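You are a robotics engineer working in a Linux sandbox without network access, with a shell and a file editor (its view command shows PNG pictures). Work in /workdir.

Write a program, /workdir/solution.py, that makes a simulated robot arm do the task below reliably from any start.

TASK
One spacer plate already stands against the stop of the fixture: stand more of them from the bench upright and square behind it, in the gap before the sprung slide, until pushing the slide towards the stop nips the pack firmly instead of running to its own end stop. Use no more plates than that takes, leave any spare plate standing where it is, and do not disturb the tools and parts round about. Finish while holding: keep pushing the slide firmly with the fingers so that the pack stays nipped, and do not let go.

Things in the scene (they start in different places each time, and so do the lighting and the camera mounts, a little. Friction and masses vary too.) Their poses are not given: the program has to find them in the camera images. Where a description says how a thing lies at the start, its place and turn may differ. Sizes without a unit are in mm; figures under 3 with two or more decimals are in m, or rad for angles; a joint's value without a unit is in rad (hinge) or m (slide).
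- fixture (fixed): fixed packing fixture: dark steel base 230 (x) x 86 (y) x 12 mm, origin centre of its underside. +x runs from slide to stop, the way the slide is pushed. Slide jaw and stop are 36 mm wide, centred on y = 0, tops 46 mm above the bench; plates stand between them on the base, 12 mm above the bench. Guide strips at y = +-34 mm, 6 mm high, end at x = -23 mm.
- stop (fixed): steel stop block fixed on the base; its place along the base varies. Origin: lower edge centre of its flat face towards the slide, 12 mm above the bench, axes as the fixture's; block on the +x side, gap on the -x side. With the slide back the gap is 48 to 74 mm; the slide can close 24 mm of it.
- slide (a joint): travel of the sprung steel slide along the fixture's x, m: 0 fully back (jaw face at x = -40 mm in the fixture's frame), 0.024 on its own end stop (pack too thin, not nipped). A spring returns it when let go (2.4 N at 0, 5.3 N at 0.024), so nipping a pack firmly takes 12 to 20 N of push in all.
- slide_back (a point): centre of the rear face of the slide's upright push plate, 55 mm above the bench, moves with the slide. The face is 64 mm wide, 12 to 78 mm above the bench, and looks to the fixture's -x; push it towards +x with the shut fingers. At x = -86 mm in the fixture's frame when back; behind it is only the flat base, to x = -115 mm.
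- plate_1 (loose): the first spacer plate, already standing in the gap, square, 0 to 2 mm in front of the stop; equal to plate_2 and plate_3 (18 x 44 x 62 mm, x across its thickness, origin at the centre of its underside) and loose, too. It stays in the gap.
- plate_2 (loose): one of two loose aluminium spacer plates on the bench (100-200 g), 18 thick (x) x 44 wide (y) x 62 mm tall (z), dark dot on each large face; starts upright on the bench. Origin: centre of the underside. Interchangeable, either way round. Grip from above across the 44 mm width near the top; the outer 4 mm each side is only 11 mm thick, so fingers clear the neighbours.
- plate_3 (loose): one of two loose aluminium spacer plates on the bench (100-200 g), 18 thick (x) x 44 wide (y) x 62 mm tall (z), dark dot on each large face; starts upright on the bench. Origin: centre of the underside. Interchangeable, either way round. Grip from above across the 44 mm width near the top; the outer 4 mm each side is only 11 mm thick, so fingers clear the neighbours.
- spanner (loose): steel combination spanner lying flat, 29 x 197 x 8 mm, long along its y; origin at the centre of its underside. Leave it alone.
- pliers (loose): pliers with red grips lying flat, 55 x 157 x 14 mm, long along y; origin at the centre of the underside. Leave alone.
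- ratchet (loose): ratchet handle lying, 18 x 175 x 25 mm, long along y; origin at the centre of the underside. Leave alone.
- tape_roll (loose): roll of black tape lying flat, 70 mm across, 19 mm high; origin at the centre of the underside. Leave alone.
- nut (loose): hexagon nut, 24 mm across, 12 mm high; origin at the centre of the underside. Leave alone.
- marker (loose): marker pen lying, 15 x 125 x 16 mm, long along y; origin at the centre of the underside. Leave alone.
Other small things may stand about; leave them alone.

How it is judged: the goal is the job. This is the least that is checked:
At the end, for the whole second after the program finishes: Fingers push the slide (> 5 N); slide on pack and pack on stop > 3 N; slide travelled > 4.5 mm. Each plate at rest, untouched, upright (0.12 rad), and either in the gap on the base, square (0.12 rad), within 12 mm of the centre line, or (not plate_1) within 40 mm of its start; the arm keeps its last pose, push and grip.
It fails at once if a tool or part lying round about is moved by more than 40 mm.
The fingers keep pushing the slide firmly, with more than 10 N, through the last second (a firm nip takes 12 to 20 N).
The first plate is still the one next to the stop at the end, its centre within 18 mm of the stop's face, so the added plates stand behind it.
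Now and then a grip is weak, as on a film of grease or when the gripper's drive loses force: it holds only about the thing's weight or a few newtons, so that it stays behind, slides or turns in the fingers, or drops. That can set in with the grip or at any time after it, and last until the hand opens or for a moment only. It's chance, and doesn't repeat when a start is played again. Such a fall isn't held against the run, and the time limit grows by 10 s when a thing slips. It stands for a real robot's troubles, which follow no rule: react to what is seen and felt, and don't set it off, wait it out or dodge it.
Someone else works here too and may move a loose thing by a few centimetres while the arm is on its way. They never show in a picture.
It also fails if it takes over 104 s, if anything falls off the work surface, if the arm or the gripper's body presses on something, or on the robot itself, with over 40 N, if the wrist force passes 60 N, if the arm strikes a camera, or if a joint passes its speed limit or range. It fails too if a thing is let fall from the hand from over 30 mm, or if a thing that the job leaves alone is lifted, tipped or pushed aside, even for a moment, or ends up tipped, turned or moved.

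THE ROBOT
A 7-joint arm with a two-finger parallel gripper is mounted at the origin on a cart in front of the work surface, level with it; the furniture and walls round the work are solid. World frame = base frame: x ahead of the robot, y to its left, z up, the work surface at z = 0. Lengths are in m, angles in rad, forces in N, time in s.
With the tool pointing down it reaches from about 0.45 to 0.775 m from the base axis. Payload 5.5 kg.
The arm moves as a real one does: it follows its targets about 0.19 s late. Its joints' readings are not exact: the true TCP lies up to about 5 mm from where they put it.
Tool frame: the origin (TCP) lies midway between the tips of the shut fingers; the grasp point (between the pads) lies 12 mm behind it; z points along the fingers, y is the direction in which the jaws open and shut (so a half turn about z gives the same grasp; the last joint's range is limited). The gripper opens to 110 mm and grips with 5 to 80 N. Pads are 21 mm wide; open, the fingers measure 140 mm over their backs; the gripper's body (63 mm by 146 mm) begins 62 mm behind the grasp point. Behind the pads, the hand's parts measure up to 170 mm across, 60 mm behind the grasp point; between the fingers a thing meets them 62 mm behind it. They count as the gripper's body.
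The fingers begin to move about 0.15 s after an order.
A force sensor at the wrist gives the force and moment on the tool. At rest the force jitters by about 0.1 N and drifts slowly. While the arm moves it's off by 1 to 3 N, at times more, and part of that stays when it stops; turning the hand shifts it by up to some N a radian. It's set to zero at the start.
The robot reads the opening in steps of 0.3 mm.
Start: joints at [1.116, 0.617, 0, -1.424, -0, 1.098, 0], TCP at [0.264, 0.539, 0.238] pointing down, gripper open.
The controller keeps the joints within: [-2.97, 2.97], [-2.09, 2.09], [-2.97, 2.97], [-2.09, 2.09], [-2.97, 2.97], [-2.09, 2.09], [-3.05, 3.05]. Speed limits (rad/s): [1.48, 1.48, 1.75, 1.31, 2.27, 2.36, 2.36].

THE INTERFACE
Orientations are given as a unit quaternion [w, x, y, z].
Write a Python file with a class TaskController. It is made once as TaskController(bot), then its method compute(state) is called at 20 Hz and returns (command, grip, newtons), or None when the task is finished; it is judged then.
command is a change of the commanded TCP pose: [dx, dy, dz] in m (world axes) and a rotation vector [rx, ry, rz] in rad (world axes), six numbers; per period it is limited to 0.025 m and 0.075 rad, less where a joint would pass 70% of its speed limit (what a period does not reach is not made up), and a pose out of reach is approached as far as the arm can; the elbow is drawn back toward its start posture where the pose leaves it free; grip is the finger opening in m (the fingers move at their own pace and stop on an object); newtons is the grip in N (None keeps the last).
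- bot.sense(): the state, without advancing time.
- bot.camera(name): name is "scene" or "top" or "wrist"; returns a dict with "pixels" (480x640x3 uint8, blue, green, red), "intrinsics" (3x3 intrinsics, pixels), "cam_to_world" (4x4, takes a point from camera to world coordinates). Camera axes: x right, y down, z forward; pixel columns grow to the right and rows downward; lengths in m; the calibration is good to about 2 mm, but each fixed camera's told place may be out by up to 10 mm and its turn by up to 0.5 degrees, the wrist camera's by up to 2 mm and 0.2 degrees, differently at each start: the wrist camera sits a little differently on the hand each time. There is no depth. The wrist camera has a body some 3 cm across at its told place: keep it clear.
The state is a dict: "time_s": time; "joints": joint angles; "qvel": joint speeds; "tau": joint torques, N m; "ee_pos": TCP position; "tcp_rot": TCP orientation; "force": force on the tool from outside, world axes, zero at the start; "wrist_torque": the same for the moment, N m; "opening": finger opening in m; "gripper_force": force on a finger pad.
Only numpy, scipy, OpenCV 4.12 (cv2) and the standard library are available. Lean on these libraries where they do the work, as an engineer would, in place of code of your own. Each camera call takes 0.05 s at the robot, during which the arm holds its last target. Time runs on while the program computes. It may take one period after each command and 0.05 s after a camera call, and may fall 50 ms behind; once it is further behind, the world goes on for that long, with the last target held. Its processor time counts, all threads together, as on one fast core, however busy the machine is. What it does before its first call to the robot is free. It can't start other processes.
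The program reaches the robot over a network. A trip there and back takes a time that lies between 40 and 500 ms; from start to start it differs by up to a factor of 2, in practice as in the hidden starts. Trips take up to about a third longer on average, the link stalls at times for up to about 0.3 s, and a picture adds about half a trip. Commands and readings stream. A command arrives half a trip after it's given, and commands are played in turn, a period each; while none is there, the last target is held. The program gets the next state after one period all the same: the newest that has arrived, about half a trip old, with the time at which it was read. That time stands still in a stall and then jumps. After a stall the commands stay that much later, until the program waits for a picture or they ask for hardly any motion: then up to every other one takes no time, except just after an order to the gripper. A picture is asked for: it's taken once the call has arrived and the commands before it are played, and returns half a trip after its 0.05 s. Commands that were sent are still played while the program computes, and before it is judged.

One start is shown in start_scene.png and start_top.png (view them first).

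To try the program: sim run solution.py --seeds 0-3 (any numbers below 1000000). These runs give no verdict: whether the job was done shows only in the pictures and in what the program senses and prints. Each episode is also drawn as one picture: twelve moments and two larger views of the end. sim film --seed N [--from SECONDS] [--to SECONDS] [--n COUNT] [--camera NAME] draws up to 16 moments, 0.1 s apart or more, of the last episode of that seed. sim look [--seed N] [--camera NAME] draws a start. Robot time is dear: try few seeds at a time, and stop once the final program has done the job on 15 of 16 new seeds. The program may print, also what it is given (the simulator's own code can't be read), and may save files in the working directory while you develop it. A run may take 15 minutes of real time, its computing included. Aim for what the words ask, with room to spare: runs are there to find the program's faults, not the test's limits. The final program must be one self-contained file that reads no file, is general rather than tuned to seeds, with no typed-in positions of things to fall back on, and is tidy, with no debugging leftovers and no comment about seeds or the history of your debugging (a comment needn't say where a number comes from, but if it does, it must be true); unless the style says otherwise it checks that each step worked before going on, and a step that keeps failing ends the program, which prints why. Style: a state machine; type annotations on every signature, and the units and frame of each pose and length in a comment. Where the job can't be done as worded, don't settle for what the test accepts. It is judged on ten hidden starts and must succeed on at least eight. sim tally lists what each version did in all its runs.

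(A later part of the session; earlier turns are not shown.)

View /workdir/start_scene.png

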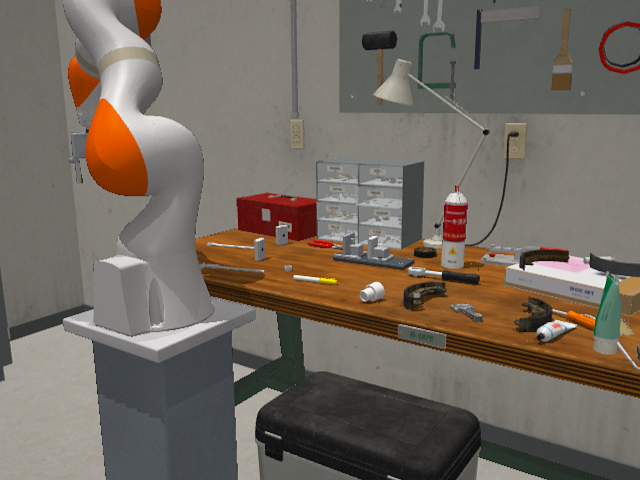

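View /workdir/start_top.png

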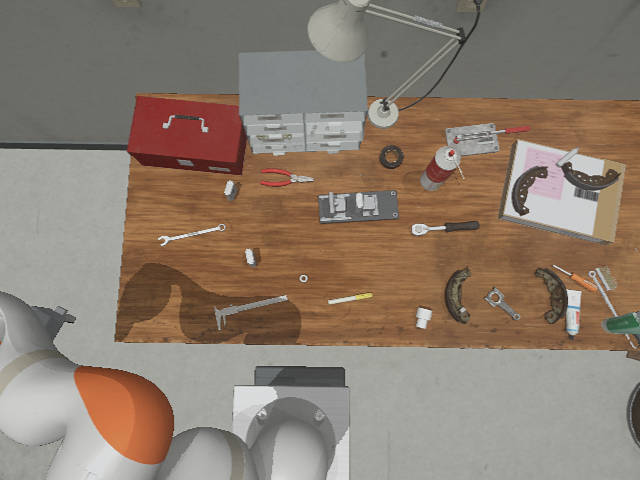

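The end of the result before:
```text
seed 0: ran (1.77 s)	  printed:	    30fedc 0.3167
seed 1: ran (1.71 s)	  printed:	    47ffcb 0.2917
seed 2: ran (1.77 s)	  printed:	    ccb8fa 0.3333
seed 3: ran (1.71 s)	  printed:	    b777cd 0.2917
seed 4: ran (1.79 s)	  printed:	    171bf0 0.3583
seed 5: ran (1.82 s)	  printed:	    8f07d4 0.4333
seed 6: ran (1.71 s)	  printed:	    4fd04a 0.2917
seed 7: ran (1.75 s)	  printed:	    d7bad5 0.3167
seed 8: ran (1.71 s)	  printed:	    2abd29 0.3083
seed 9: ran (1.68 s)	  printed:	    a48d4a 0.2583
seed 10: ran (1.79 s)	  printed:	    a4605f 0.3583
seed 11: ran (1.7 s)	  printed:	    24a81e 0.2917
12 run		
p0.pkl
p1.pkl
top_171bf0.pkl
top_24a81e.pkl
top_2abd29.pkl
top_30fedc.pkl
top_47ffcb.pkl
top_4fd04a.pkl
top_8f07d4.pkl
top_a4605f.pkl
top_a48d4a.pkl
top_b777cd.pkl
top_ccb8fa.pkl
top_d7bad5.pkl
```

```bash
cd /workdir; cat > part1.py <<'E'
"""Stand spacer plates in the packing fixture, then nip the pack with the slide.

Lengths are in m, angles in rad, forces in N and times in s.  A pose is a 4x4
matrix that takes points from a thing's own frame to the world (robot base)
frame, unless its comment names another frame.
"""
from __future__ import annotations

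import itertools
from collections import Counter, deque
from dataclasses import dataclass
from enum import Enum, auto
from typing import Any, Callable, Generator, Iterable, Sequence

import cv2
import numpy as np
from scipy.ndimage import map_coordinates
from scipy.optimize import least_squares
from scipy.spatial.transform import Rotation

cv2.setNumThreads(1)

Array = np.ndarray

# Shapes are lists of boxes, each [low corner, high corner], m, in the thing's own frame.
THICK, WIDE, TALL = 0.018, 0.044, 0.062
# A plate's frame here has its origin at the plate's centre, x across its thickness, z along its height.
PLATE = np.array([[[-0.009, -0.018, -0.031], [0.009, 0.018, 0.031]],
                  [[-0.0055, -0.022, -0.031], [0.0055, 0.022, 0.031]]])
# The base's edges are rounded, so a slightly smaller box has its outline.
BASE = np.array([[[-0.115, -0.043, 0.002], [0.115, 0.043, 0.010]]])
STRIPS = np.array([[[-0.110, -0.038, 0.012], [-0.023, -0.030, 0.018]],
                   [[-0.110, 0.030, 0.012], [-0.023, 0.038, 0.018]]])
SLIDE = np.array([[[-0.086, -0.032, 0.012], [-0.076, 0.032, 0.078]],
                  [[-0.076, -0.018, 0.012], [-0.040, 0.018, 0.046]],
                  [[-0.076, -0.029, 0.012], [-0.042, 0.029, 0.020]]])
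NOTHING = np.zeros((0, 2, 3))


# ---------------------------------------------------------------- geometry

def pose_of(position: Sequence[float] = (0, 0, 0), turn: Sequence[float] = (0, 0, 0)) -> Array:
    """The pose with a position (m) and a rotation vector (rad), both in the parent frame."""
    pose = np.eye(4)
    pose[:3, :3] = Rotation.from_rotvec(turn).as_matrix()
    pose[:3, 3] = position
    return pose


def apply(pose: Array, points: Array | Sequence[float]) -> Array:
    """Points (m) taken from the pose's own frame to its parent frame."""
    return np.asarray(points) @ pose[:3, :3].T + pose[:3, 3]


def heading(vector: Array) -> float:
    """The direction of a vector about z, rad."""
    return float(np.arctan2(vector[1], vector[0]))


def wrap(angle: float, period: float = 2 * np.pi) -> float:
    """The angle (rad) brought into +-period / 2."""
    return (angle + period / 2) % period - period / 2


def rays_hit(boxes: Array, eye: Array, points: Array, reach: float = np.inf) -> Array:
    """Which rays from eye through points (m, boxes' frame) meet a box within reach times their length."""
    t = (boxes[None] - eye) / (points - eye + 1e-12)[:, None, None, :]
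    enter, leave = t.min(axis=2).max(axis=2), t.max(axis=2).min(axis=2)
    return ((enter < leave) & (enter < reach)).any(axis=1)


def outline(boxes: Array, eye: Array, spacing: float) -> tuple[Array, Array]:
    """Points on a shape's silhouette as seen from eye, and their outward normals (m, shape's frame)."""
    points, along = [], []
    for box, axis, i, j in itertools.product(boxes, range(3), (0, 1), (0, 1)):
        count = max(1, int((box[1, axis] - box[0, axis]) / spacing))
        edge = np.empty((count, 3))
        edge[:, axis] = np.linspace(box[0, axis], box[1, axis], 2 * count + 1)[1::2]
        edge[:, axis - 1], edge[:, axis - 2] = box[i, axis - 1], box[j, axis - 2]
        points.append(edge)
        along.append(np.tile(np.eye(3)[axis], (count, 1)))
    points = np.vstack(points)
    normals = np.cross(np.vstack(along), points - eye)
    normals /= np.linalg.norm(normals, axis=1, keepdims=True) + 1e-12
    ahead, behind = (rays_hit(boxes, eye, points + side * 2e-5 * normals) for side in (1, -1))
    keep = ahead != behind
    return points[keep], np.where(ahead[:, None], -normals, normals)[keep]


# ---------------------------------------------------------------- vision

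class Picture:
    """A calibrated picture, with the maps that tell bare metal from the wooden bench."""

    def __init__(self, shot: dict[str, Array], tool: Array | None = None, opening: float = 0.0) -> None:
        """tool (TCP pose) and opening (m) are given for the wrist camera, which sees the hand."""
        self.intrinsics = np.asarray(shot["intrinsics"], float)
        self.pose = np.asarray(shot["cam_to_world"], float)
        self.eye = self.pose[:3, 3]
        self.to_camera = np.linalg.inv(self.pose)
        blue, green, red = cv2.split(cv2.GaussianBlur(shot["pixels"].astype(np.float32), (0, 0), 0.6))
        self.bright = np.log(blue + 20)
        tint = (np.abs(red - blue) + np.abs(green - blue) / 2) / (red + blue + 10)
        self.grey = np.clip(1.25 - tint / 0.32, 0, 1)  # 1 on metal, 0 on wood, in light and shade alike
        self.light = self.grey * np.clip((blue - 40) / 50, 0, 1)  # as grey, but 0 on black things
        self.tool = tool
        self.hand = NOTHING  # fingers and body, m, tool frame
        if tool is not None:
            near, far = opening / 2 - 0.002, opening / 2 + 0.018
            self.hand = np.array([[[-0.013, near, -0.08], [0.013, far, 0.002]],
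                                  [[-0.013, -far, -0.08], [0.013, -near, 0.002]],
                                  [[-0.034, -0.09, -0.13], [0.034, 0.09, -0.072]]])

    def project(self, points: Array) -> Array:
        """Pixels (column, row) of world points (m)."""
        image = apply(self.to_camera, points) @ self.intrinsics.T
        return image[..., :2] / image[..., 2:]

    def on_level(self, pixel: Sequence[float], height: float) -> Array:
        """The world point (m) seen at a pixel, given its height above the bench (m)."""
        ray = self.pose[:3, :3] @ np.linalg.solve(self.intrinsics, [*pixel, 1.0])
        return self.eye + ray * (height - self.eye[2]) / ray[2]

    def sees(self, points: Array) -> Array:
        """Which world points (m) lie inside the picture and clear of the hand."""
        pixels = self.project(points)
        seen = ((pixels > 4) & (pixels < np.array(self.grey.shape[::-1]) - 5)).all(axis=1)
        if self.tool is not None:
            to_tool = np.linalg.inv(self.tool)
            seen &= ~rays_hit(self.hand, apply(to_tool, self.eye), apply(to_tool, points), 1.0)
        return seen

    def silhouette(self, boxes: Array, pose: Array) -> Array:
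        """The mask of a shape at a pose."""
        mask = np.zeros(self.grey.shape, np.uint8)
        for box in boxes:
            corners = self.project(apply(pose, list(itertools.product(*box.T))))
            cv2.fillConvexPoly(mask, cv2.convexHull(np.int32(corners * 16)), 1, shift=4)
        return mask


def sample(image: Array, pixels: Array) -> Array:
    """An image's values at pixels (column, row), interpolated."""
    return map_coordinates(image, [pixels[..., 1], pixels[..., 0]], order=1, mode="nearest")


@dataclass
class Part:
    """A shape whose outline shows in a map of a picture as a step down of at least `contrast`."""
    boxes: Array
    image: Array
    contrast: float
    hidden_by: Array  # boxes in the same frame that may stand in front of it


@dataclass
class Fit:
    """A pose found in a picture, and the share of the visible outline that agrees with it."""
    pose: Array
    support: float


def edge_points(picture: Picture, part: Part, pose: Array) -> tuple[Array, Array, Array]:
    """A part's visible outline: points (m, own frame), their pixels and their normals in the picture."""
    eye = apply(np.linalg.inv(pose), picture.eye)
    points, normals = outline(part.boxes, eye, 0.002)
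    keep = picture.sees(apply(pose, points)) & ~rays_hit(part.hidden_by, eye, points + 0.001 * normals, 1.0)
    points, normals = points[keep], normals[keep]
    pixels = picture.project(apply(pose, points))
    normals = picture.project(apply(pose, points + 1e-4 * normals)) - pixels
    return points, pixels, normals / np.linalg.norm(normals, axis=1, keepdims=True)


def fit_outline(picture: Picture, parts: list[Part], pose: Array, free: Sequence[int],
                spans: Sequence[float] = (8, 5, 3, 2)) -> Fit:
    """Draw a pose onto the edges in a picture, looking spans pixels either way in turn.

    free lists what may change: 0-2 shifts along and 3-5 turns about the thing's own axes.
    """
    support = 0.0
    for span in spans:
        offsets = np.arange(-span, span + 0.01, 0.25)
        found, total = [], 0
        for part in parts:
            points, pixels, normals = edge_points(picture, part, pose)
            lines = pixels[:, None] + offsets[:, None] * normals[:, None]
            steps = sample(part.image, lines - normals[:, None]) - sample(part.image, lines + normals[:, None])
            best = steps.argmax(axis=1)
            good = (steps.max(axis=1) > part.contrast) & (best > 0) & (best < len(offsets) - 1)
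            found.append((points[good], lines[np.arange(len(best)), best][good], normals[good]))
            total += len(points)
        points, edges, normals = (np.vstack(column) for column in zip(*found))
        if len(points) < 12:
            return Fit(pose, 0.0)

        def moved(change: Array) -> Array:
            twist = np.zeros(6)
            twist[list(free)] = change
            return pose @ pose_of(twist[:3] * 1e-3, twist[3:] * 0.03)

        def misses(change: Array) -> Array:
            across = ((picture.project(apply(moved(change), points)) - edges) * normals).sum(axis=1)
            return np.r_[across, 0.1 * change]

        result = least_squares(misses, np.zeros(len(free)), loss="cauchy", f_scale=span / 4, max_nfev=12)
        pose = moved(result.x)
        support = float((np.abs(result.fun[:len(points)]) < 1.2).sum() / total)
    return Fit(pose, support)


def match_shape(picture: Picture, image: Array, boxes: Array, pose: Array, radius: float) -> tuple[float, Array]:
    """Slide a shape up to radius (m) over the bench to where the image is full inside it and empty round it.

    Returns the score, 1 at best, and the pose there.
    """
    centre = picture.project(pose[:3, 3])
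    scale = picture.intrinsics[0, 0] / np.linalg.norm(pose[:3, 3] - picture.eye)  # pixels per m
    rim, slack = max(2, round(0.004 * scale)), round(radius * scale)
    mask = picture.silhouette(boxes, pose)
    x, y, width, height = cv2.boundingRect(mask)
    if width == 0:
        return 0.0, pose
    inner = np.pad(mask[y:y + height, x:x + width], rim)
    ring = cv2.dilate(inner, cv2.getStructuringElement(cv2.MORPH_ELLIPSE, (2 * rim + 1,) * 2)) - inner
    kernel = np.float32(inner / inner.sum() - ring / ring.sum())
    margin = slack + rim
    padded = cv2.copyMakeBorder(image, *[margin] * 4, cv2.BORDER_CONSTANT)
    scores = cv2.matchTemplate(padded[y:y + height + 2 * margin, x:x + width + 2 * margin], kernel, cv2.TM_CCORR)
    _, score, _, place = cv2.minMaxLoc(scores)
    found = pose.copy()
    found[:3, 3] = picture.on_level(centre + place - slack, pose[2, 3])
    return score, found
E
cat > t1.py <<'E'
exec(open('part1.py').read())
import pickle,glob,time
np.set_printoptions(precision=4,suppress=True,linewidth=150)
def pic(c):
    st=c.get('state')
    if st is None or c['intrinsics'][0,0]>500: return Picture(c)
    T=np.eye(4);T[:3,:3]=Rotation.from_quat(np.roll(st['tcp_rot'],-1)).as_matrix();T[:3,3]=st['ee_pos']
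    return Picture(c,T,st['opening'])
def draw(im,P,parts,pose,k=3,col=(0,255,0)):
    for p in parts:
        for u in edge_points(P,p,pose)[1]: cv2.circle(im,tuple(np.int32((u+.5)*k)),1,col,-1)
E
cat > t2.py <<'E'
exec(open('t1.py').read())
l,s=pickle.load(open('d/p1.pkl','rb'))
out=[]
for i in (3,4,5,7,8):
    P=pic(s[i]); t=time.time()
    parts=[Part(BASE,P.grey,0.25,SLIDE),Part(STRIPS,P.bright,0.15,SLIDE)]
    g=max((match_shape(P,P.grey,BASE,pose_of([.65,-.04,0],[0,0,a]),0.02) for a in -1.57+np.arange(-.2,.2,.05)),key=lambda r:r[0])
    f=fit_outline(P,parts,g[1],(0,1,2,5)); print(i,g[0],f.pose[:3,3],heading(f.pose[:3,0]),f.support,time.time()-t)
    for p in parts:
        h=fit_outline(P,[p],f.pose,(0,1,2,5),(3,2,2)); print('   ',h.pose[:3,3],heading(h.pose[:3,0]),h.support)
    im=cv2.resize(s[i]['pixels'],None,fx=3,fy=3,interpolation=cv2.INTER_CUBIC); draw(im,P,parts,f.pose); out.append(im[:1300,550:1250])
    pp=[Part(PLATE,P.bright,0.1,NOTHING)]
    fs=[fit_outline(P,pp,f.pose@pose_of([x,0,.043]),(0,1,5)) for x in np.arange(0,0.03,.005)]
    h=max(fs,key=lambda f:f.support); print('    plate',(np.linalg.inv(f.pose)@h.pose)[:3,3],h.support); draw(im,P,pp,h.pose,col=(0,0,255))
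for i in (0,1,2):
    P=pic(s[i]);pp=[Part(PLATE,P.light,0.2,NOTHING)]
    g=max((match_shape(P,P.light,PLATE,pose_of([.56,.29,.031],[0,0,a]),0.04) for a in np.arange(0,3.14,.2)),key=lambda r:r[0])
    for pp in ([Part(PLATE,P.light,0.2,NOTHING)],[Part(PLATE,P.bright,0.2,NOTHING)]):
      f=fit_outline(P,pp,g[1],(0,1,2,5)); print(i,g[0],f.pose[:3,3],heading(f.pose[:3,0]),f.support)
cv2.imwrite('m.png',np.hstack(out[:3]))
E
python3 t2.py
```

View /workdir/m.png

```text
3 0.9635768532752991 [ 0.6487 -0.0459  0.0018] -1.4719464768820418 0.9297423887587822 0.06973767280578613
    [ 0.6487 -0.0459  0.0017] -1.4726422345647456 0.9823321554770318
    [ 0.6487 -0.0451  0.0031] -1.4707187996815743 0.875
    plate [0.0213 0.003  0.043 ] 0.8549618320610687
4 0.9522389769554138 [ 0.6488 -0.0454  0.0008] -1.4712523251900678 0.8844086021505376 0.0688626766204834
    [ 0.6488 -0.0453  0.0006] -1.4714388072406637 0.9826086956521739
    [ 0.6489 -0.0451  0.0014] -1.4702827813153616 0.7446808510638298
    plate [0.0211 0.0031 0.043 ] 0.7131782945736435
5 0.8049460649490356 [ 0.6488 -0.045   0.0004] -1.4702191792997878 0.8477011494252874 0.0729067325592041
    [ 0.6488 -0.0451  0.0005] -1.470733323304775 0.9710144927536232
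    [ 0.6488 -0.0449  0.0005] -1.4688332834571463 0.6737588652482269
    plate [0.0219 0.003  0.043 ] 0.7526881720430108
7 0.8441257476806641 [ 0.6479 -0.046   0.0002] -1.4716506668487268 0.9152542372881356 0.0626823902130127
    [ 0.6479 -0.046   0.0001] -1.4719911038169602 0.9866071428571429
    [ 0.6479 -0.0446  0.0001] -1.4688526555023667 0.8285714285714286
    plate [0.0209 0.0028 0.043 ] 0.7605633802816901
8 0.6575391292572021 [ 0.6476 -0.0456  0.001 ] -1.472445344575729 0.7464788732394366 0.06518054008483887
    [ 0.6495 -0.0469  0.0063] -1.4715612319719245 0.9316239316239316
    [ 0.6453 -0.0465 -0.0055] -1.4714261793936543 0.5463917525773195
    plate [0.0216 0.0028 0.043 ] 0.782608695652174
0 0.9088296890258789 [0.5587 0.2936 0.0389] 1.4359258307174612 0.9726027397260274
0 0.9088296890258789 [0.5586 0.2935 0.0369] 1.4379719157004314 0.9863013698630136
1 0.9229906797409058 [0.5583 0.2942 0.0343] 1.4265753989017995 0.9851851851851852
1 0.9229906797409058 [0.5582 0.2942 0.0338] 1.4294214277046846 0.9925925925925926
2 0.9156876802444458 [0.558  0.2942 0.0322] 1.4286784790810263 0.9312977099236641
2 0.9156876802444458 [0.558  0.2942 0.032 ] 1.4267890453134076 0.9465648854961832
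```

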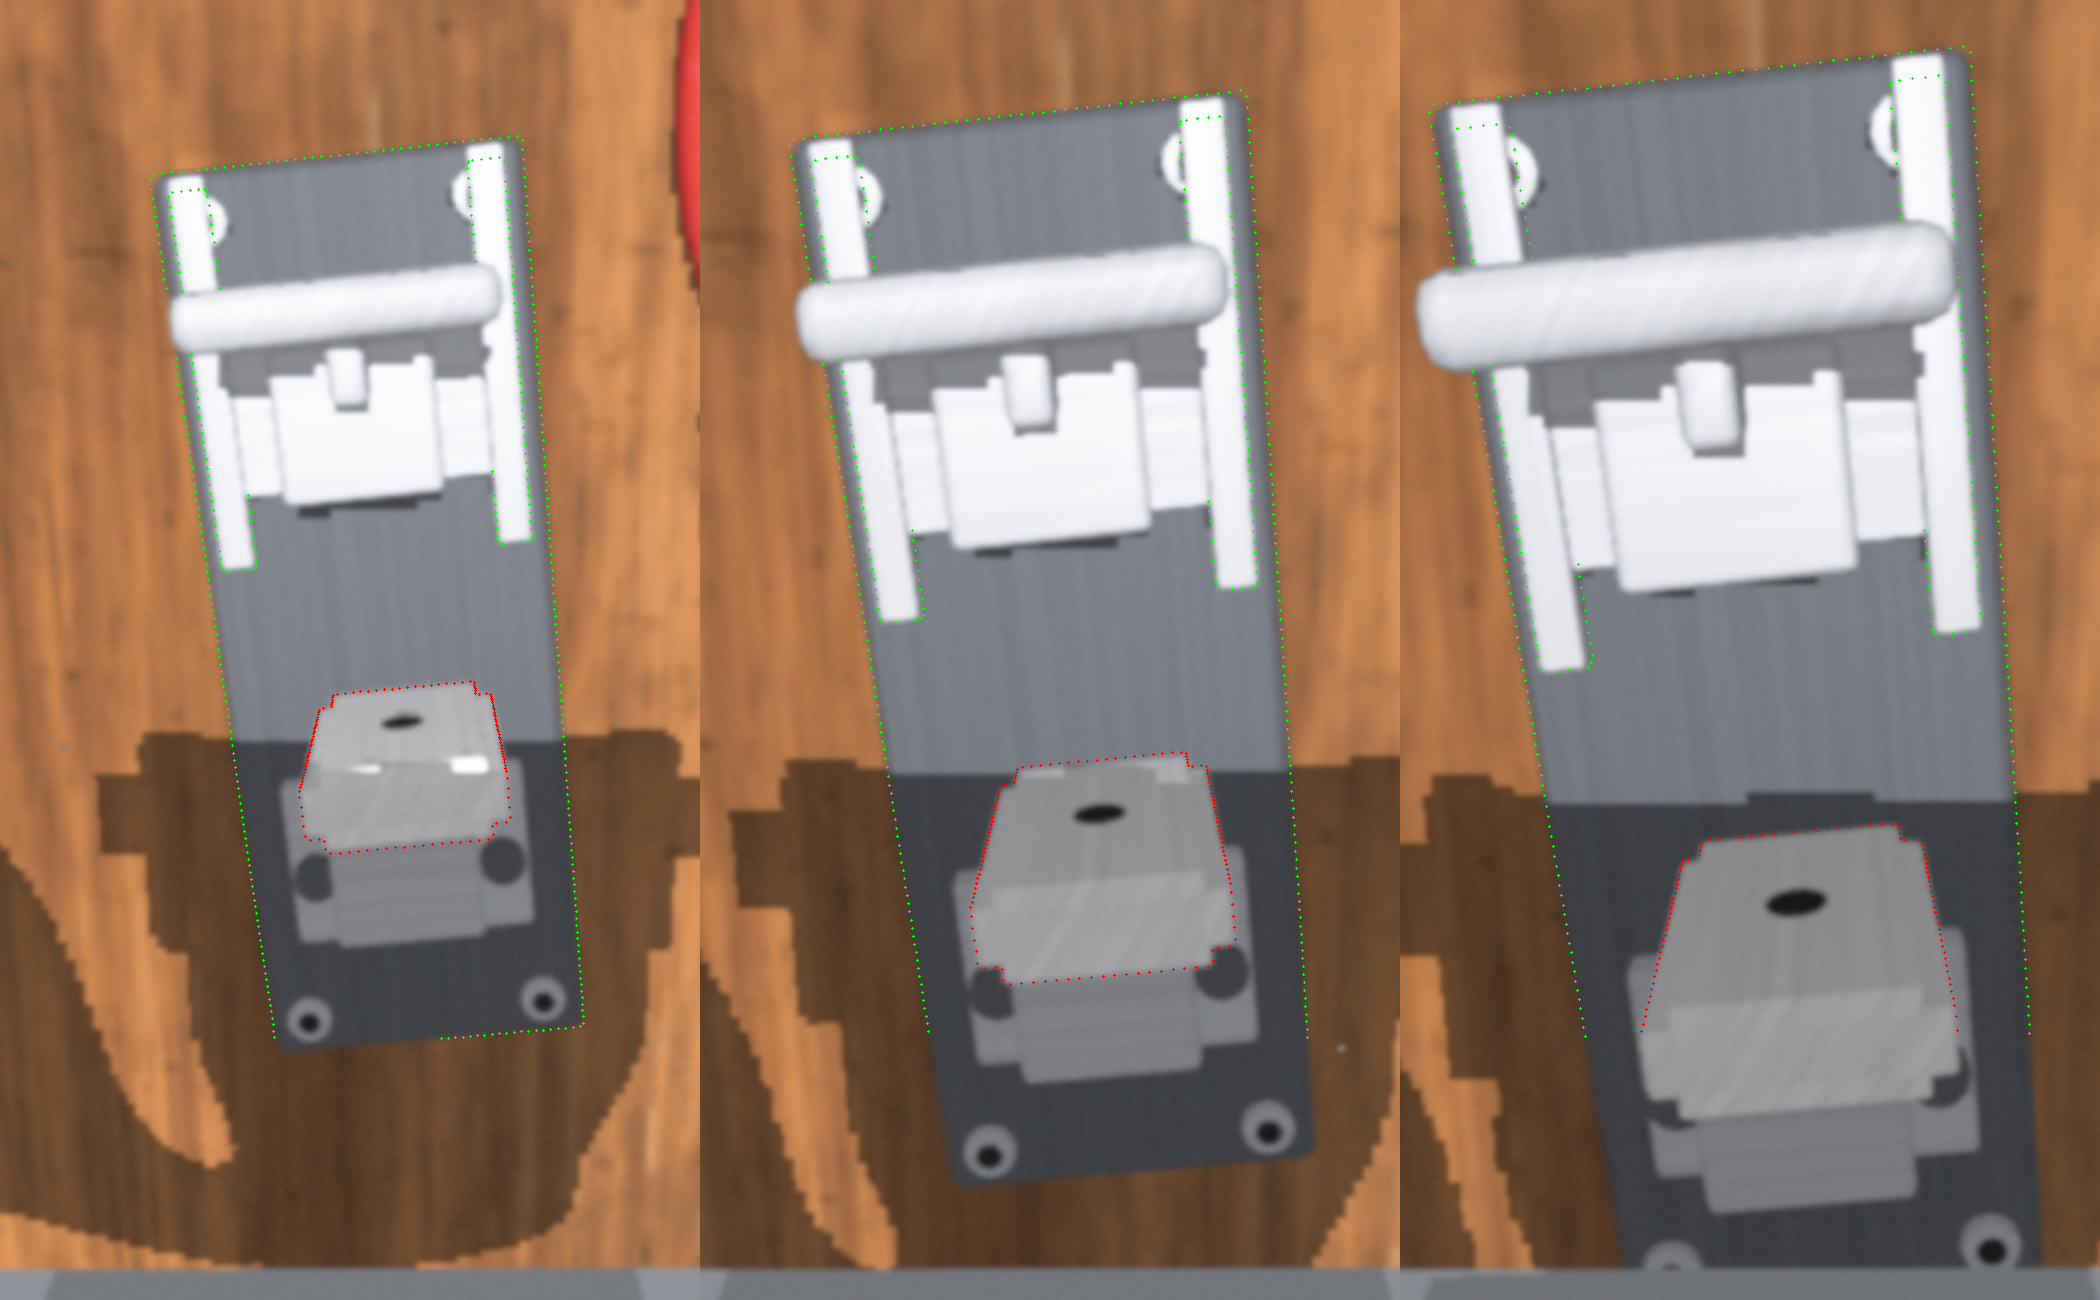

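```bash
cd /workdir; python3 - <<'E'
s=open('part1.py').read()
s=s.replace("[-0.110, -0.038","[-0.115, -0.038").replace("[-0.110, 0.030","[-0.115, 0.030")
s=s.replace("[[-0.034, -0.09, -0.13], [0.034, 0.09, -0.072]]])","[[-0.032, -0.09, -0.13], [0.032, 0.09, -0.087]]])\n            self.light *= 1 - self.silhouette(self.hand[:2], tool)")
s=s.replace("self.bright = np.log(blue + 20)","self.bright = blue  # bright metal is bluer than the wood and than the dark base")
s=s.replace("from scipy.ndimage import map_coordinates","from scipy.ndimage import map_coordinates, maximum_filter")
s=s.replace("NOTHING = np","""NOTHING = np""")
open('part1.py','w').write(s)
E
cat > part2.py <<'E'


def within_reach(point: Array) -> bool:
    """Whether a world point (m) lies on the stretch of bench that the hand can get to."""
    return point[0] > 0.3 and 0.40 < np.hypot(point[0], point[1]) < 0.82


def thick_spots(picture: Picture, image: Array, depth: float, height: float) -> list[Array]:
    """World points (m) at a height, within reach, that lie at least depth (m) inside a patch of the image."""
    inside = cv2.distanceTransform(np.uint8(image > 0.5), cv2.DIST_L2, 5)
    least = depth * picture.intrinsics[0, 0] / (picture.eye[2] - height)
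    peaks = np.uint8((inside >= least) & (inside == maximum_filter(inside, 7)))
    centres = cv2.connectedComponentsWithStats(cv2.dilate(peaks, np.ones((3, 3))))[3][1:]
    return [point for point in (picture.on_level(centre, height) for centre in centres) if within_reach(point)]


def fixture_parts(picture: Picture) -> list[Part]:
    """The fixture's fixed edges."""
    return [Part(BASE, picture.grey, 0.25, SLIDE), Part(STRIPS, picture.bright, 12, SLIDE)]


def locate_fixture(picture: Picture) -> Array | None:
    """The fixture's rough pose from the top camera."""
    matches = [match_shape(picture, picture.grey, BASE, pose_of(spot * [1, 1, 0], (0, 0, yaw)), 0.07)
               for spot in thick_spots(picture, picture.grey, 0.028, 0.01) for yaw in np.arange(0, np.pi, 0.1)]
    score, pose = max(matches, key=lambda match: match[0], default=(0.0, None))
    if score < 0.6:
        return None
    pose = fit_outline(picture, fixture_parts(picture)[:1], pose, (0, 1, 5), (3, 2)).pose
    return max((pose, pose @ pose_of(turn=(0, 0, np.pi))),  # the bright strips mark the slide's end
               key=lambda way: picture.bright[picture.silhouette(STRIPS, way) > 0].mean())


def resting(point: Array, yaw: float, up: int) -> Array:
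    """The pose of a plate whose axis `up` is vertical, resting on the level of a world point (m)."""
    tip = ((0, -np.pi / 2, 0), (np.pi / 2, 0, 0), (0, 0, 0))[up]
    return pose_of(point + [0, 0, (THICK, WIDE, TALL)[up] / 2], (0, 0, yaw)) @ pose_of(turn=tip)


def up_axis(plate: Array) -> int:
    """Which of a plate's own axes is nearest to vertical; 2 when it stands."""
    return int(np.abs(plate[2, :3]).argmax())


def locate_plates(picture: Picture, fixture: Array, stances: Iterable[int]) -> list[tuple[float, Array]]:
    """Scores and rough poses of what looks like plates on the bench from the top camera, best first."""
    image = picture.light * (1 - picture.silhouette(np.vstack([BASE, SLIDE]), fixture))
    matches = [match_shape(picture, image, PLATE, resting(spot * [1, 1, 0], yaw, up), 0.015)
               for spot in thick_spots(picture, image, 0.008, TALL / 2)
               for up in stances for yaw in np.arange(0, np.pi, np.pi / 12)]
    found: list[tuple[float, Array]] = []
    for score, pose in sorted(matches, key=lambda match: -match[0]):
        if score > 0.5 and all(np.linalg.norm(pose[:2, 3] - other[:2, 3]) > 0.04 for _, other in found):
            found.append((score, pose))
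    return found
E
cat > t3.py <<'E'
exec(open('t1.py').read()); exec(open('part2.py').read())
out=[]
for fn in sorted(glob.glob('d/top_*.pkl')):
    c=pickle.load(open(fn,'rb'));P=pic(c);t=time.time()
    F=locate_fixture(P); L=locate_plates(P,F,(2,))
    print(fn,F[:2,3],round(heading(F[:3,0]),2),[(round(s,2),p[:2,3].round(3).tolist(),round(heading(p[:3,0]),2)) for s,p in L],round(time.time()-t,2))
    im=cv2.resize(c['pixels'],None,fx=2,fy=2);draw(im,P,fixture_parts(P),F,2)
    for i,(s,p) in enumerate(L): draw(im,P,[Part(PLATE,P.light,0,NOTHING)],p,2,(0,0,255) if i<2 else (255,0,0))
    out.append(im[280:700,250:950])
cv2.imwrite('m.png',np.vstack([np.hstack(out[k:k+3]) for k in range(0,12,3)]))
E
python3 t3.py; sed -i 's/P.bright,0.1[5]*,/P.bright,12,/g;s/P.bright,0.2,/P.bright,12,/' t2.py; cp m.png m2.png; python3 t2.py
```

View /workdir/m2.png

```text
d/top_171bf0.pkl [ 0.5879 -0.0836] -1.33 [(0.85, [0.632, 0.072], 1.57), (0.78, [0.546, 0.207], 1.57), (0.61, [0.554, -0.314], 0.26), (0.59, [0.325, -0.353], 1.05), (0.53, [0.716, -0.376], 2.09)] 0.36
d/top_24a81e.pkl [ 0.4601 -0.1498] -1.85 [(0.82, [0.551, 0.105], 1.57), (0.8, [0.455, 0.088], 1.83), (0.73, [0.503, -0.319], 2.88), (0.58, [0.322, -0.36], 1.05), (0.53, [0.719, -0.376], 2.09)] 0.35
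d/top_2abd29.pkl [ 0.5597 -0.0855] -1.4 [(0.83, [0.421, 0.157], 1.31), (0.81, [0.666, 0.172], 1.57), (0.76, [0.591, -0.328], 0.0), (0.58, [0.337, -0.365], 1.05), (0.53, [0.729, -0.384], 2.36)] 0.3
d/top_30fedc.pkl [ 0.6538 -0.04  ] -1.49 [(0.86, [0.695, 0.213], 1.57), (0.85, [0.564, 0.299], 1.31), (0.63, [0.573, -0.335], 0.0), (0.57, [0.339, -0.359], 1.05), (0.5, [0.353, 0.191], 0.26)] 0.27
d/top_47ffcb.pkl [0.5433 0.0089] -1.76 [(0.83, [0.499, 0.216], 1.83), (0.8, [0.672, 0.236], 1.57), (0.7, [0.566, -0.325], 0.0), (0.57, [0.328, -0.344], 1.05), (0.51, [0.72, -0.364], 2.36)] 0.37
d/top_4fd04a.pkl [ 0.4649 -0.1795] -1.64 [(0.78, [0.505, 0.119], 1.83), (0.77, [0.41, 0.304], 1.83), (0.72, [0.578, -0.327], 0.0), (0.57, [0.336, -0.365], 1.05)] 0.13
d/top_8f07d4.pkl [ 0.5774 -0.1465] -1.71 [(0.79, [0.502, 0.338], 1.31), (0.77, [0.668, 0.238], 1.83), (0.68, [0.542, -0.343], 0.0), (0.6, [0.336, -0.359], 1.05)] 0.31
d/top_a4605f.pkl [ 0.5658 -0.0635] -1.79 [(0.85, [0.597, 0.188], 2.09), (0.83, [0.369, 0.339], 2.36), (0.68, [0.549, -0.369], 0.0), (0.55, [0.333, -0.353], 1.05), (0.54, [0.726, -0.373], 2.36)] 0.41
d/top_a48d4a.pkl [ 0.5007 -0.0743] -1.65 [(0.77, [0.617, 0.151], 1.31), (0.77, [0.424, 0.275], 1.83), (0.64, [0.533, -0.338], 0.0), (0.58, [0.348, -0.357], 1.05), (0.52, [0.365, 0.175], 0.26)] 0.14
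d/top_b777cd.pkl [ 0.5128 -0.2311] -1.45 [(0.84, [0.581, 0.343], 2.09), (0.83, [0.445, 0.215], 1.83), (0.75, [0.575, -0.38], 2.88), (0.57, [0.333, -0.369], 1.05)] 0.29
d/top_ccb8fa.pkl [ 0.6242 -0.0527] -1.29 [(0.8, [0.698, 0.19], 1.83), (0.77, [0.539, 0.197], 1.05), (0.77, [0.563, -0.304], 0.0), (0.56, [0.344, -0.359], 1.05), (0.54, [0.362, 0.176], 0.26)] 0.26
d/top_d7bad5.pkl [ 0.6135 -0.1311] -1.83 [(0.76, [0.661, 0.167], 1.83), (0.74, [0.591, -0.359], 0.0), (0.73, [0.541, 0.345], 1.57), (0.57, [0.34, -0.359], 1.05)] 0.42
3 0.9635768532752991 [ 0.6487 -0.0459  0.0018] -1.4722471238831834 0.9240780911062907 0.05919957160949707
    [ 0.6488 -0.0459  0.0018] -1.472581916072868 0.9804560260586319
    [ 0.6487 -0.0452  0.002 ] -1.471285613017665 0.7973856209150327
    plate [0.0214 0.003  0.043 ] 0.8396946564885496
4 0.9522389769554138 [ 0.6488 -0.0456  0.0017] -1.4713766282295602 0.8847826086956522 0.06932759284973145
    [ 0.6488 -0.0456  0.0019] -1.4710811918730082 0.9674267100977199
    [ 0.6487 -0.0452  0.0002] -1.4707185126681481 0.6928104575163399
    plate [0.0209 0.0031 0.043 ] 0.7364341085271318
5 0.8049460649490356 [ 0.6488 -0.045   0.0005] -1.470622674432309 0.8459657701711492 0.07707619667053223
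    [ 0.6488 -0.0451  0.0009] -1.4708213658757376 0.9764705882352941
    [ 0.6487 -0.0449 -0.0003] -1.4705014892249675 0.6143790849673203
    plate [0.0218 0.003  0.043 ] 0.7480314960629921
7 0.8441257476806641 [ 0.6479 -0.0461 -0.    ] -1.4715046915193355 0.9026845637583892 0.06678199768066406
    [ 0.6479 -0.0461  0.0001] -1.471997278194727 0.9866071428571429
    [ 0.6488 -0.0541  0.0002] -1.4681197578073215 0.4878048780487805
    plate [0.0209 0.0029 0.043 ] 0.75177304964539
8 0.6575391292572021 [ 0.6477 -0.0456  0.0014] -1.4732449749841283 0.752906976744186 0.06988382339477539
    [ 0.6483 -0.046   0.0028] -1.4715124578019825 0.864321608040201
    [ 0.647  -0.0455  0.0002] -1.4773194264289238 0.6068965517241379
    plate [0.0216 0.0027 0.043 ] 0.8627450980392157
0 0.9088296890258789 [0.5587 0.2936 0.0389] 1.4359258307174612 0.9726027397260274
0 0.9088296890258789 [0.5582 0.2927 0.031 ] 1.438580589396697 0.9864864864864865
1 0.9229906797409058 [0.5583 0.2942 0.0343] 1.4265753989017995 0.9851851851851852
1 0.9229906797409058 [0.5582 0.2935 0.0309] 1.4321347392865118 0.9851851851851852
2 0.9156876802444458 [0.558  0.2942 0.0322] 1.4286784790810263 0.9312977099236641
2 0.9156876802444458 [0.5579 0.2936 0.0303] 1.4305889682011494 0.9618320610687023
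```

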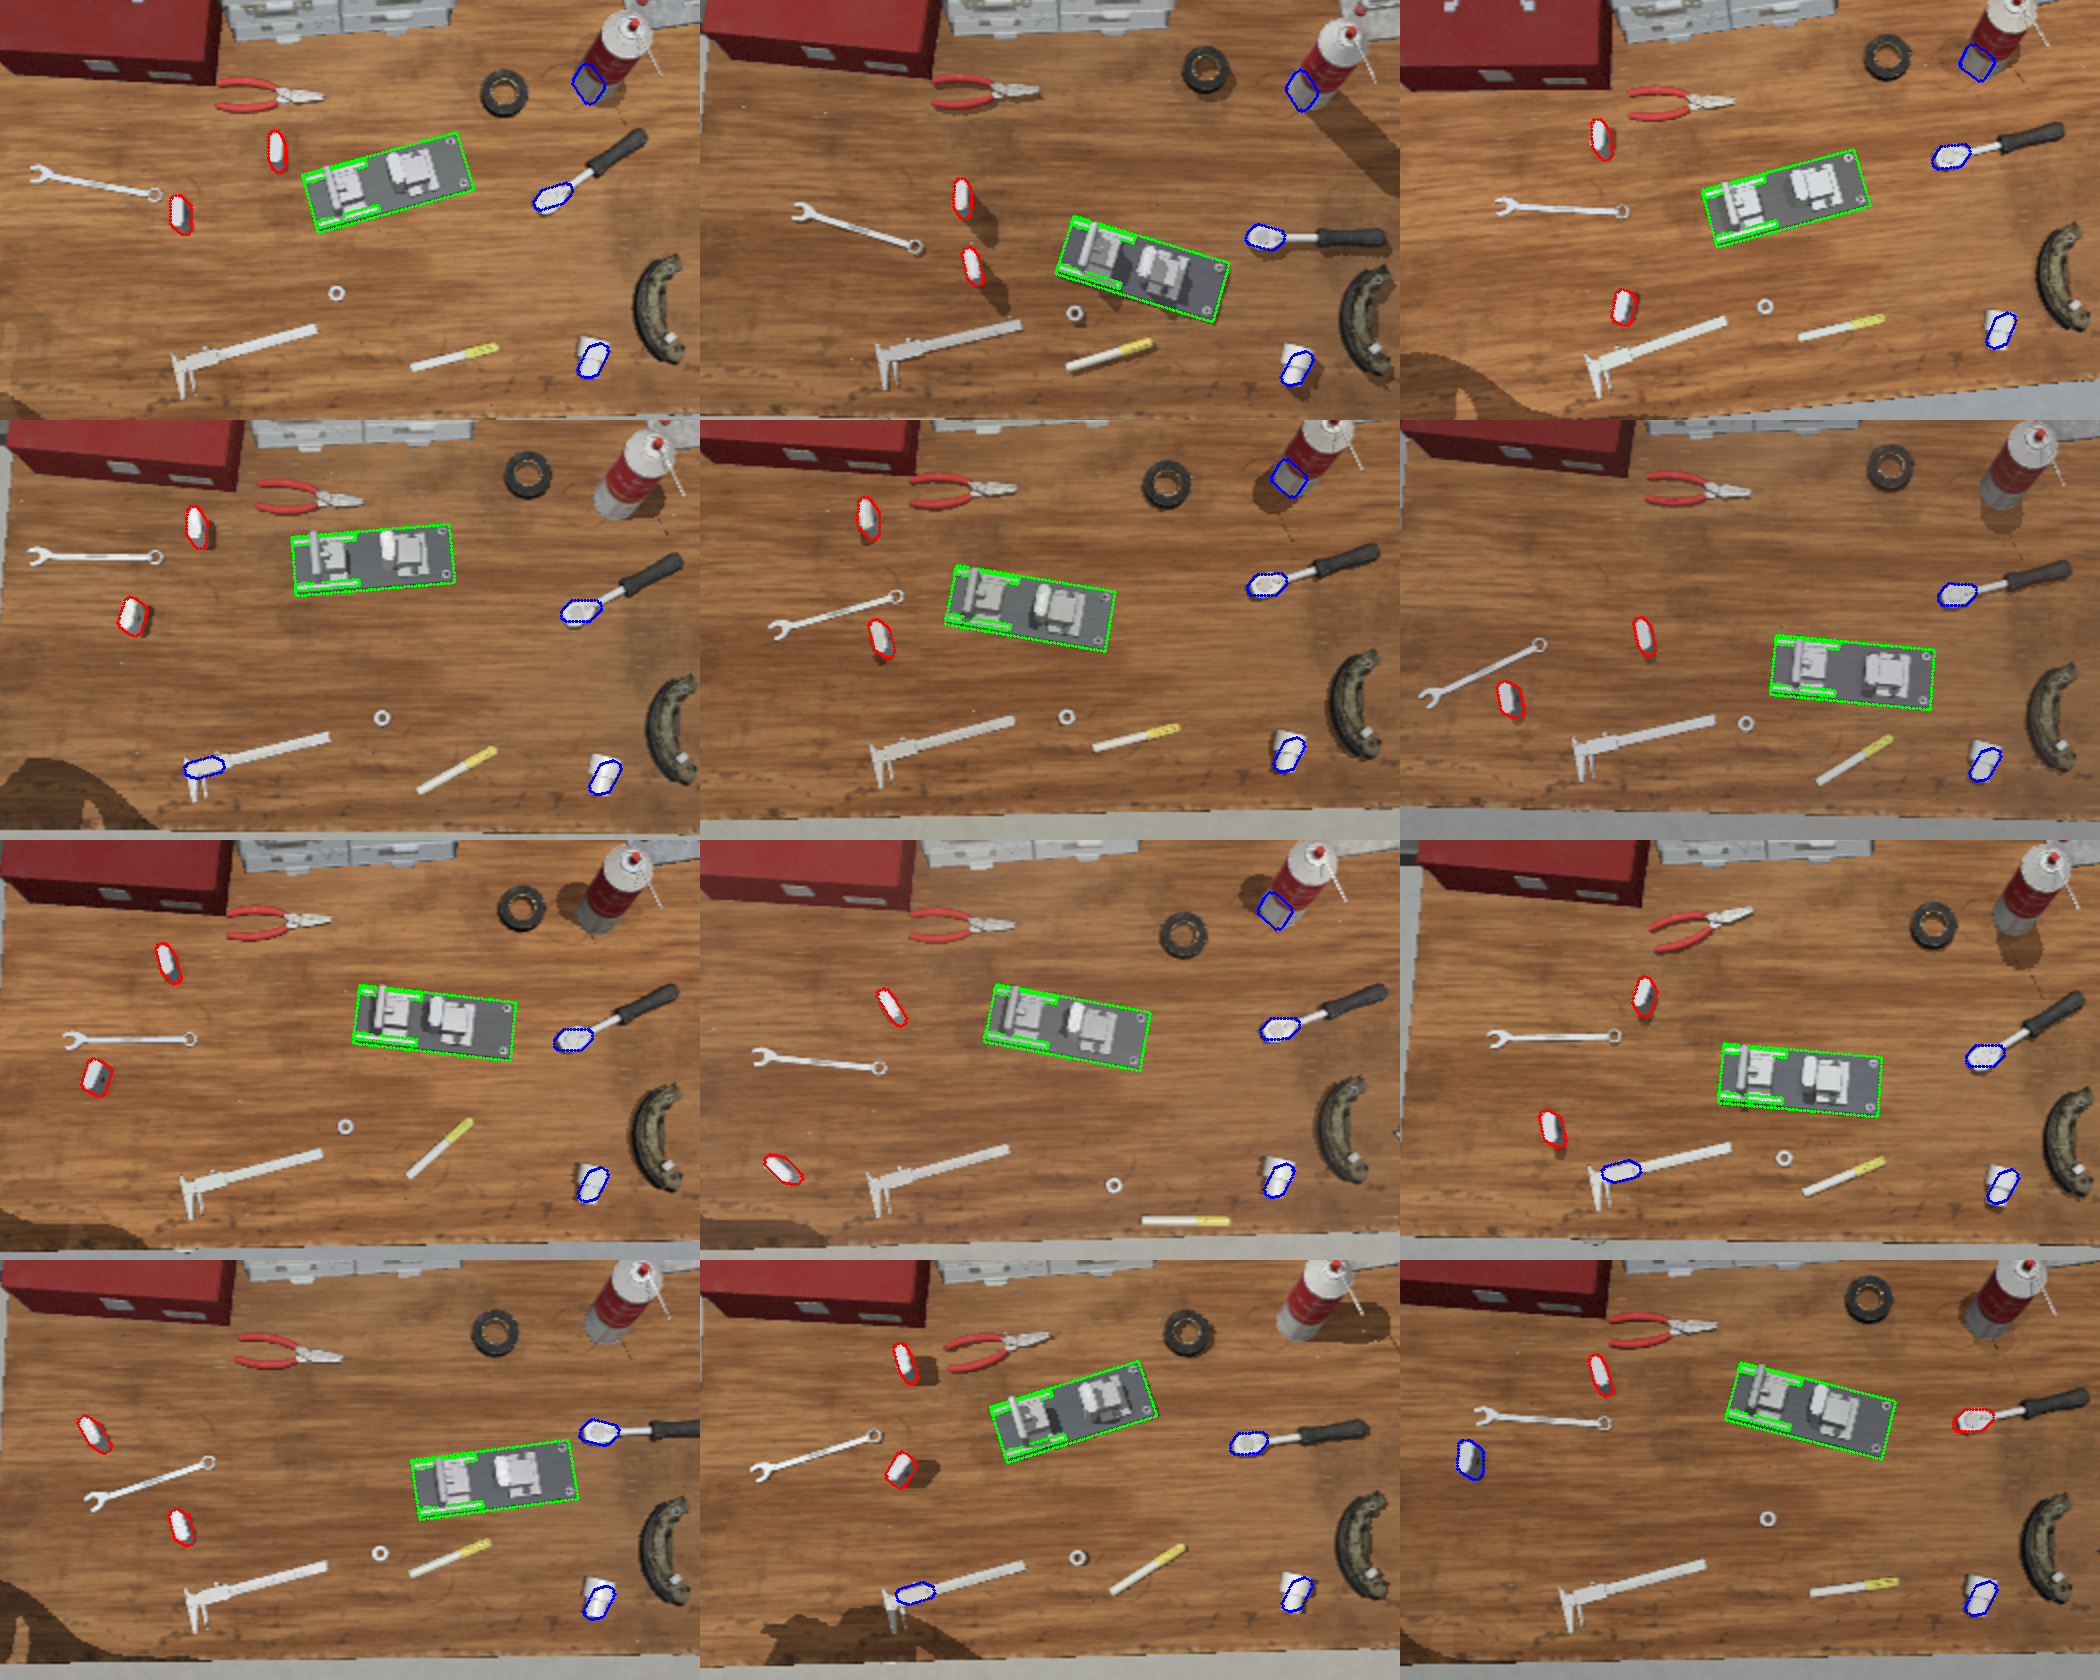

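```bash
cd /workdir; python3 - <<'E'
s=open('part2.py').read()
i=s.index("def locate_plates")
s=s[:i]+'''def locate_plates(picture: Picture, fixture: Array) -> list[Array]:
    """Rough poses of what looks like standing plates from the top camera, the likeliest first."""
    image = picture.light * (1 - picture.silhouette(np.vstack([BASE, SLIDE]), fixture))
    tops = PLATE.copy()
    tops[:, 0, 2] = TALL / 2
    rated = []
    for spot in thick_spots(picture, image, 0.008, TALL / 2):
        for yaw in np.arange(0, np.pi, np.pi / 16):
            score, pose = match_shape(picture, image, PLATE, resting(spot * [1, 1, 0], yaw, 2), 0.015)
            top = picture.silhouette(tops, pose) > 0
            sides = (picture.silhouette(PLATE, pose) > 0) & ~top
            if score > 0.6 and sides.any():  # unlike a flat tool, a plate has sides darker than its top
                rated.append((score + 0.5 * (1 - picture.bright[sides].mean() / picture.bright[top].mean()), pose))
    found: list[Array] = []
    for score, pose in sorted(rated, key=lambda match: -match[0]):
        if all(np.linalg.norm(pose[:2, 3] - other[:2, 3]) > 0.04 for other in found):
            found.append(pose); print(round(score,2),end=' ')
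    return found
'''
open('part2.py','w').write(s)
E
sed -i 's/L=locate_plates(P,F,(2,))/L=[(0,p) for p in locate_plates(P,F)]/' t3.py; python3 t3.py | sed 's/(0, /(/g'
```

```text
1.1 1.07 0.63 d/top_171bf0.pkl [ 0.5879 -0.0836] -1.33 [([0.632, 0.072], 1.57), ([0.546, 0.207], 1.57), ([0.554, -0.314], 0.2)] 0.46
1.1 1.07 0.79 d/top_24a81e.pkl [ 0.4601 -0.1498] -1.85 [([0.551, 0.105], 1.57), ([0.455, 0.088], 1.77), ([0.503, -0.319], 2.95)] 0.4
1.12 1.08 0.83 0.62 d/top_2abd29.pkl [ 0.5597 -0.0855] -1.4 [([0.421, 0.157], 1.18), ([0.666, 0.172], 1.57), ([0.591, -0.328], 0.0), ([0.337, -0.365], 1.18)] 0.34
1.11 1.08 0.69 d/top_30fedc.pkl [ 0.6538 -0.04  ] -1.49 [([0.561, 0.299], 1.37), ([0.695, 0.213], 1.57), ([0.57, -0.332], 0.2)] 0.33
1.05 1.03 0.75 d/top_47ffcb.pkl [0.5433 0.0089] -1.76 [([0.672, 0.236], 1.77), ([0.499, 0.216], 1.77), ([0.566, -0.325], 0.0)] 0.43
1.03 1.02 0.79 d/top_4fd04a.pkl [ 0.4649 -0.1795] -1.64 [([0.41, 0.304], 1.77), ([0.505, 0.119], 1.77), ([0.578, -0.327], 0.0)] 0.18
1.07 1.06 0.76 d/top_8f07d4.pkl [ 0.5774 -0.1465] -1.71 [([0.502, 0.338], 1.18), ([0.668, 0.238], 1.77), ([0.542, -0.343], 0.0)] 0.37
1.06 1.05 0.72 d/top_a4605f.pkl [ 0.5658 -0.0635] -1.79 [([0.369, 0.339], 2.36), ([0.597, 0.188], 2.16), ([0.547, -0.366], 2.95)] 0.46
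1.06 1.05 0.69 d/top_a48d4a.pkl [ 0.5007 -0.0743] -1.65 [([0.617, 0.151], 1.37), ([0.424, 0.275], 1.77), ([0.533, -0.338], 0.0)] 0.21
1.08 1.08 0.8 d/top_b777cd.pkl [ 0.5128 -0.2311] -1.45 [([0.581, 0.343], 2.16), ([0.445, 0.215], 1.96), ([0.575, -0.383], 2.95)] 0.35
1.07 1.07 0.8 d/top_ccb8fa.pkl [ 0.6242 -0.0527] -1.29 [([0.698, 0.19], 1.77), ([0.539, 0.197], 0.98), ([0.563, -0.304], 2.95)] 0.32
1.03 1.01 0.84 d/top_d7bad5.pkl [ 0.6135 -0.1311] -1.83 [([0.664, 0.167], 1.96), ([0.541, 0.345], 1.57), ([0.591, -0.359], 0.0)] 0.45
```

```bash
cd /workdir; cat > t4.py <<'E'
exec(open('t1.py').read())
l,s=pickle.load(open('d/p1.pkl','rb'))
P=pic(s[0]); print('bottom',P.on_level((545,5),0),P.on_level((497,297),0))
print('corner',pic(s[9]).on_level((505,77),0))
for h in (.08,.1,.12,.14): print(h,P.on_level((638,58),h),P.on_level((548,330),h))
P=pic(s[3]); print('cab',P.on_level((557,10),0),P.on_level((528,290),0))
cv2.imwrite('m.png',np.hstack([cv2.resize(s[0]['pixels'],None,fx=1.5,fy=1.5),cv2.resize(s[6]['pixels'][130:274,190:382],None,fx=5,fy=5)]))
E
python3 t4.py
```

View /workdir/m.png

```text
bottom [0.7679 0.4215 0.    ] [0.7584 0.1616 0.    ]
corner [0.7535 0.1574 0.    ]
0.08 [0.7985 0.3734 0.08  ] [0.768  0.1692 0.08  ]
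0.1 [0.7851 0.3715 0.1   ] [0.7565 0.1801 0.1   ]
0.12 [0.7716 0.3696 0.12  ] [0.745 0.191 0.12 ]
0.14 [0.7582 0.3676 0.14  ] [0.7334 0.202  0.14  ]
cab [0.8199 0.0966 0.    ] [ 0.8281 -0.1145  0.    ]
```

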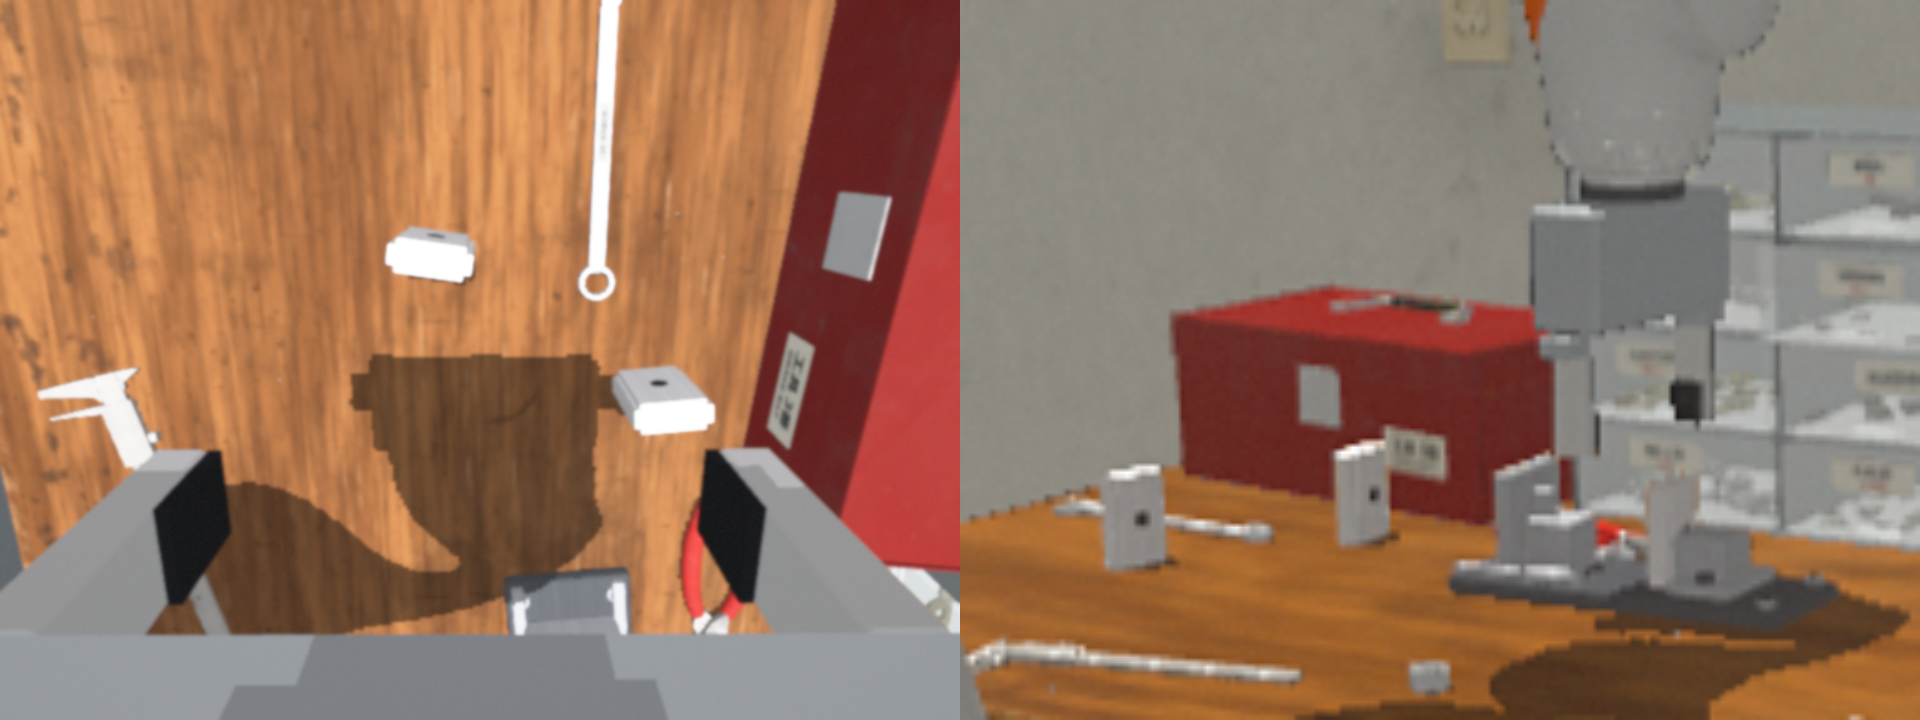

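```bash
cd /workdir; cat > t4.py <<'E'
exec(open('t1.py').read())
l,s=pickle.load(open('d/p1.pkl','rb'))
P=pic(s[0]); print('bottom',P.on_level((557,2),0),P.on_level((496,297),0))
for h in (.09,.1,.11,.12): print(h,P.on_level((639,88),h),P.on_level((561,344),h))
P=pic(s[6]); b=P.on_level((190+(1482-960)/5,130+522/5),0); print(b)
print([ (h,P.project(np.array([.755,.16,h]))) for h in (0,.1,.11)], 130+522/5,130+352/5)
E
python3 t4.py
```

```text
bottom [0.7774 0.4237 0.    ] [0.7575 0.1616 0.    ]
0.09 [0.7963 0.3539 0.09  ] [0.7743 0.1623 0.09  ]
0.1 [0.7894 0.3535 0.1   ] [0.7682 0.1682 0.1   ]
0.11 [0.7825 0.3532 0.11  ] [0.762  0.1741 0.11  ]
0.12 [0.7757 0.3528 0.12  ] [0.7559 0.1799 0.12  ]
[0.7827 0.1734 0.    ]
[(0, array([292.6691, 236.434 ])), (0.1, array([291.4169, 207.6432])), (0.11, array([291.2901, 204.7291]))] 234.4 200.4
```

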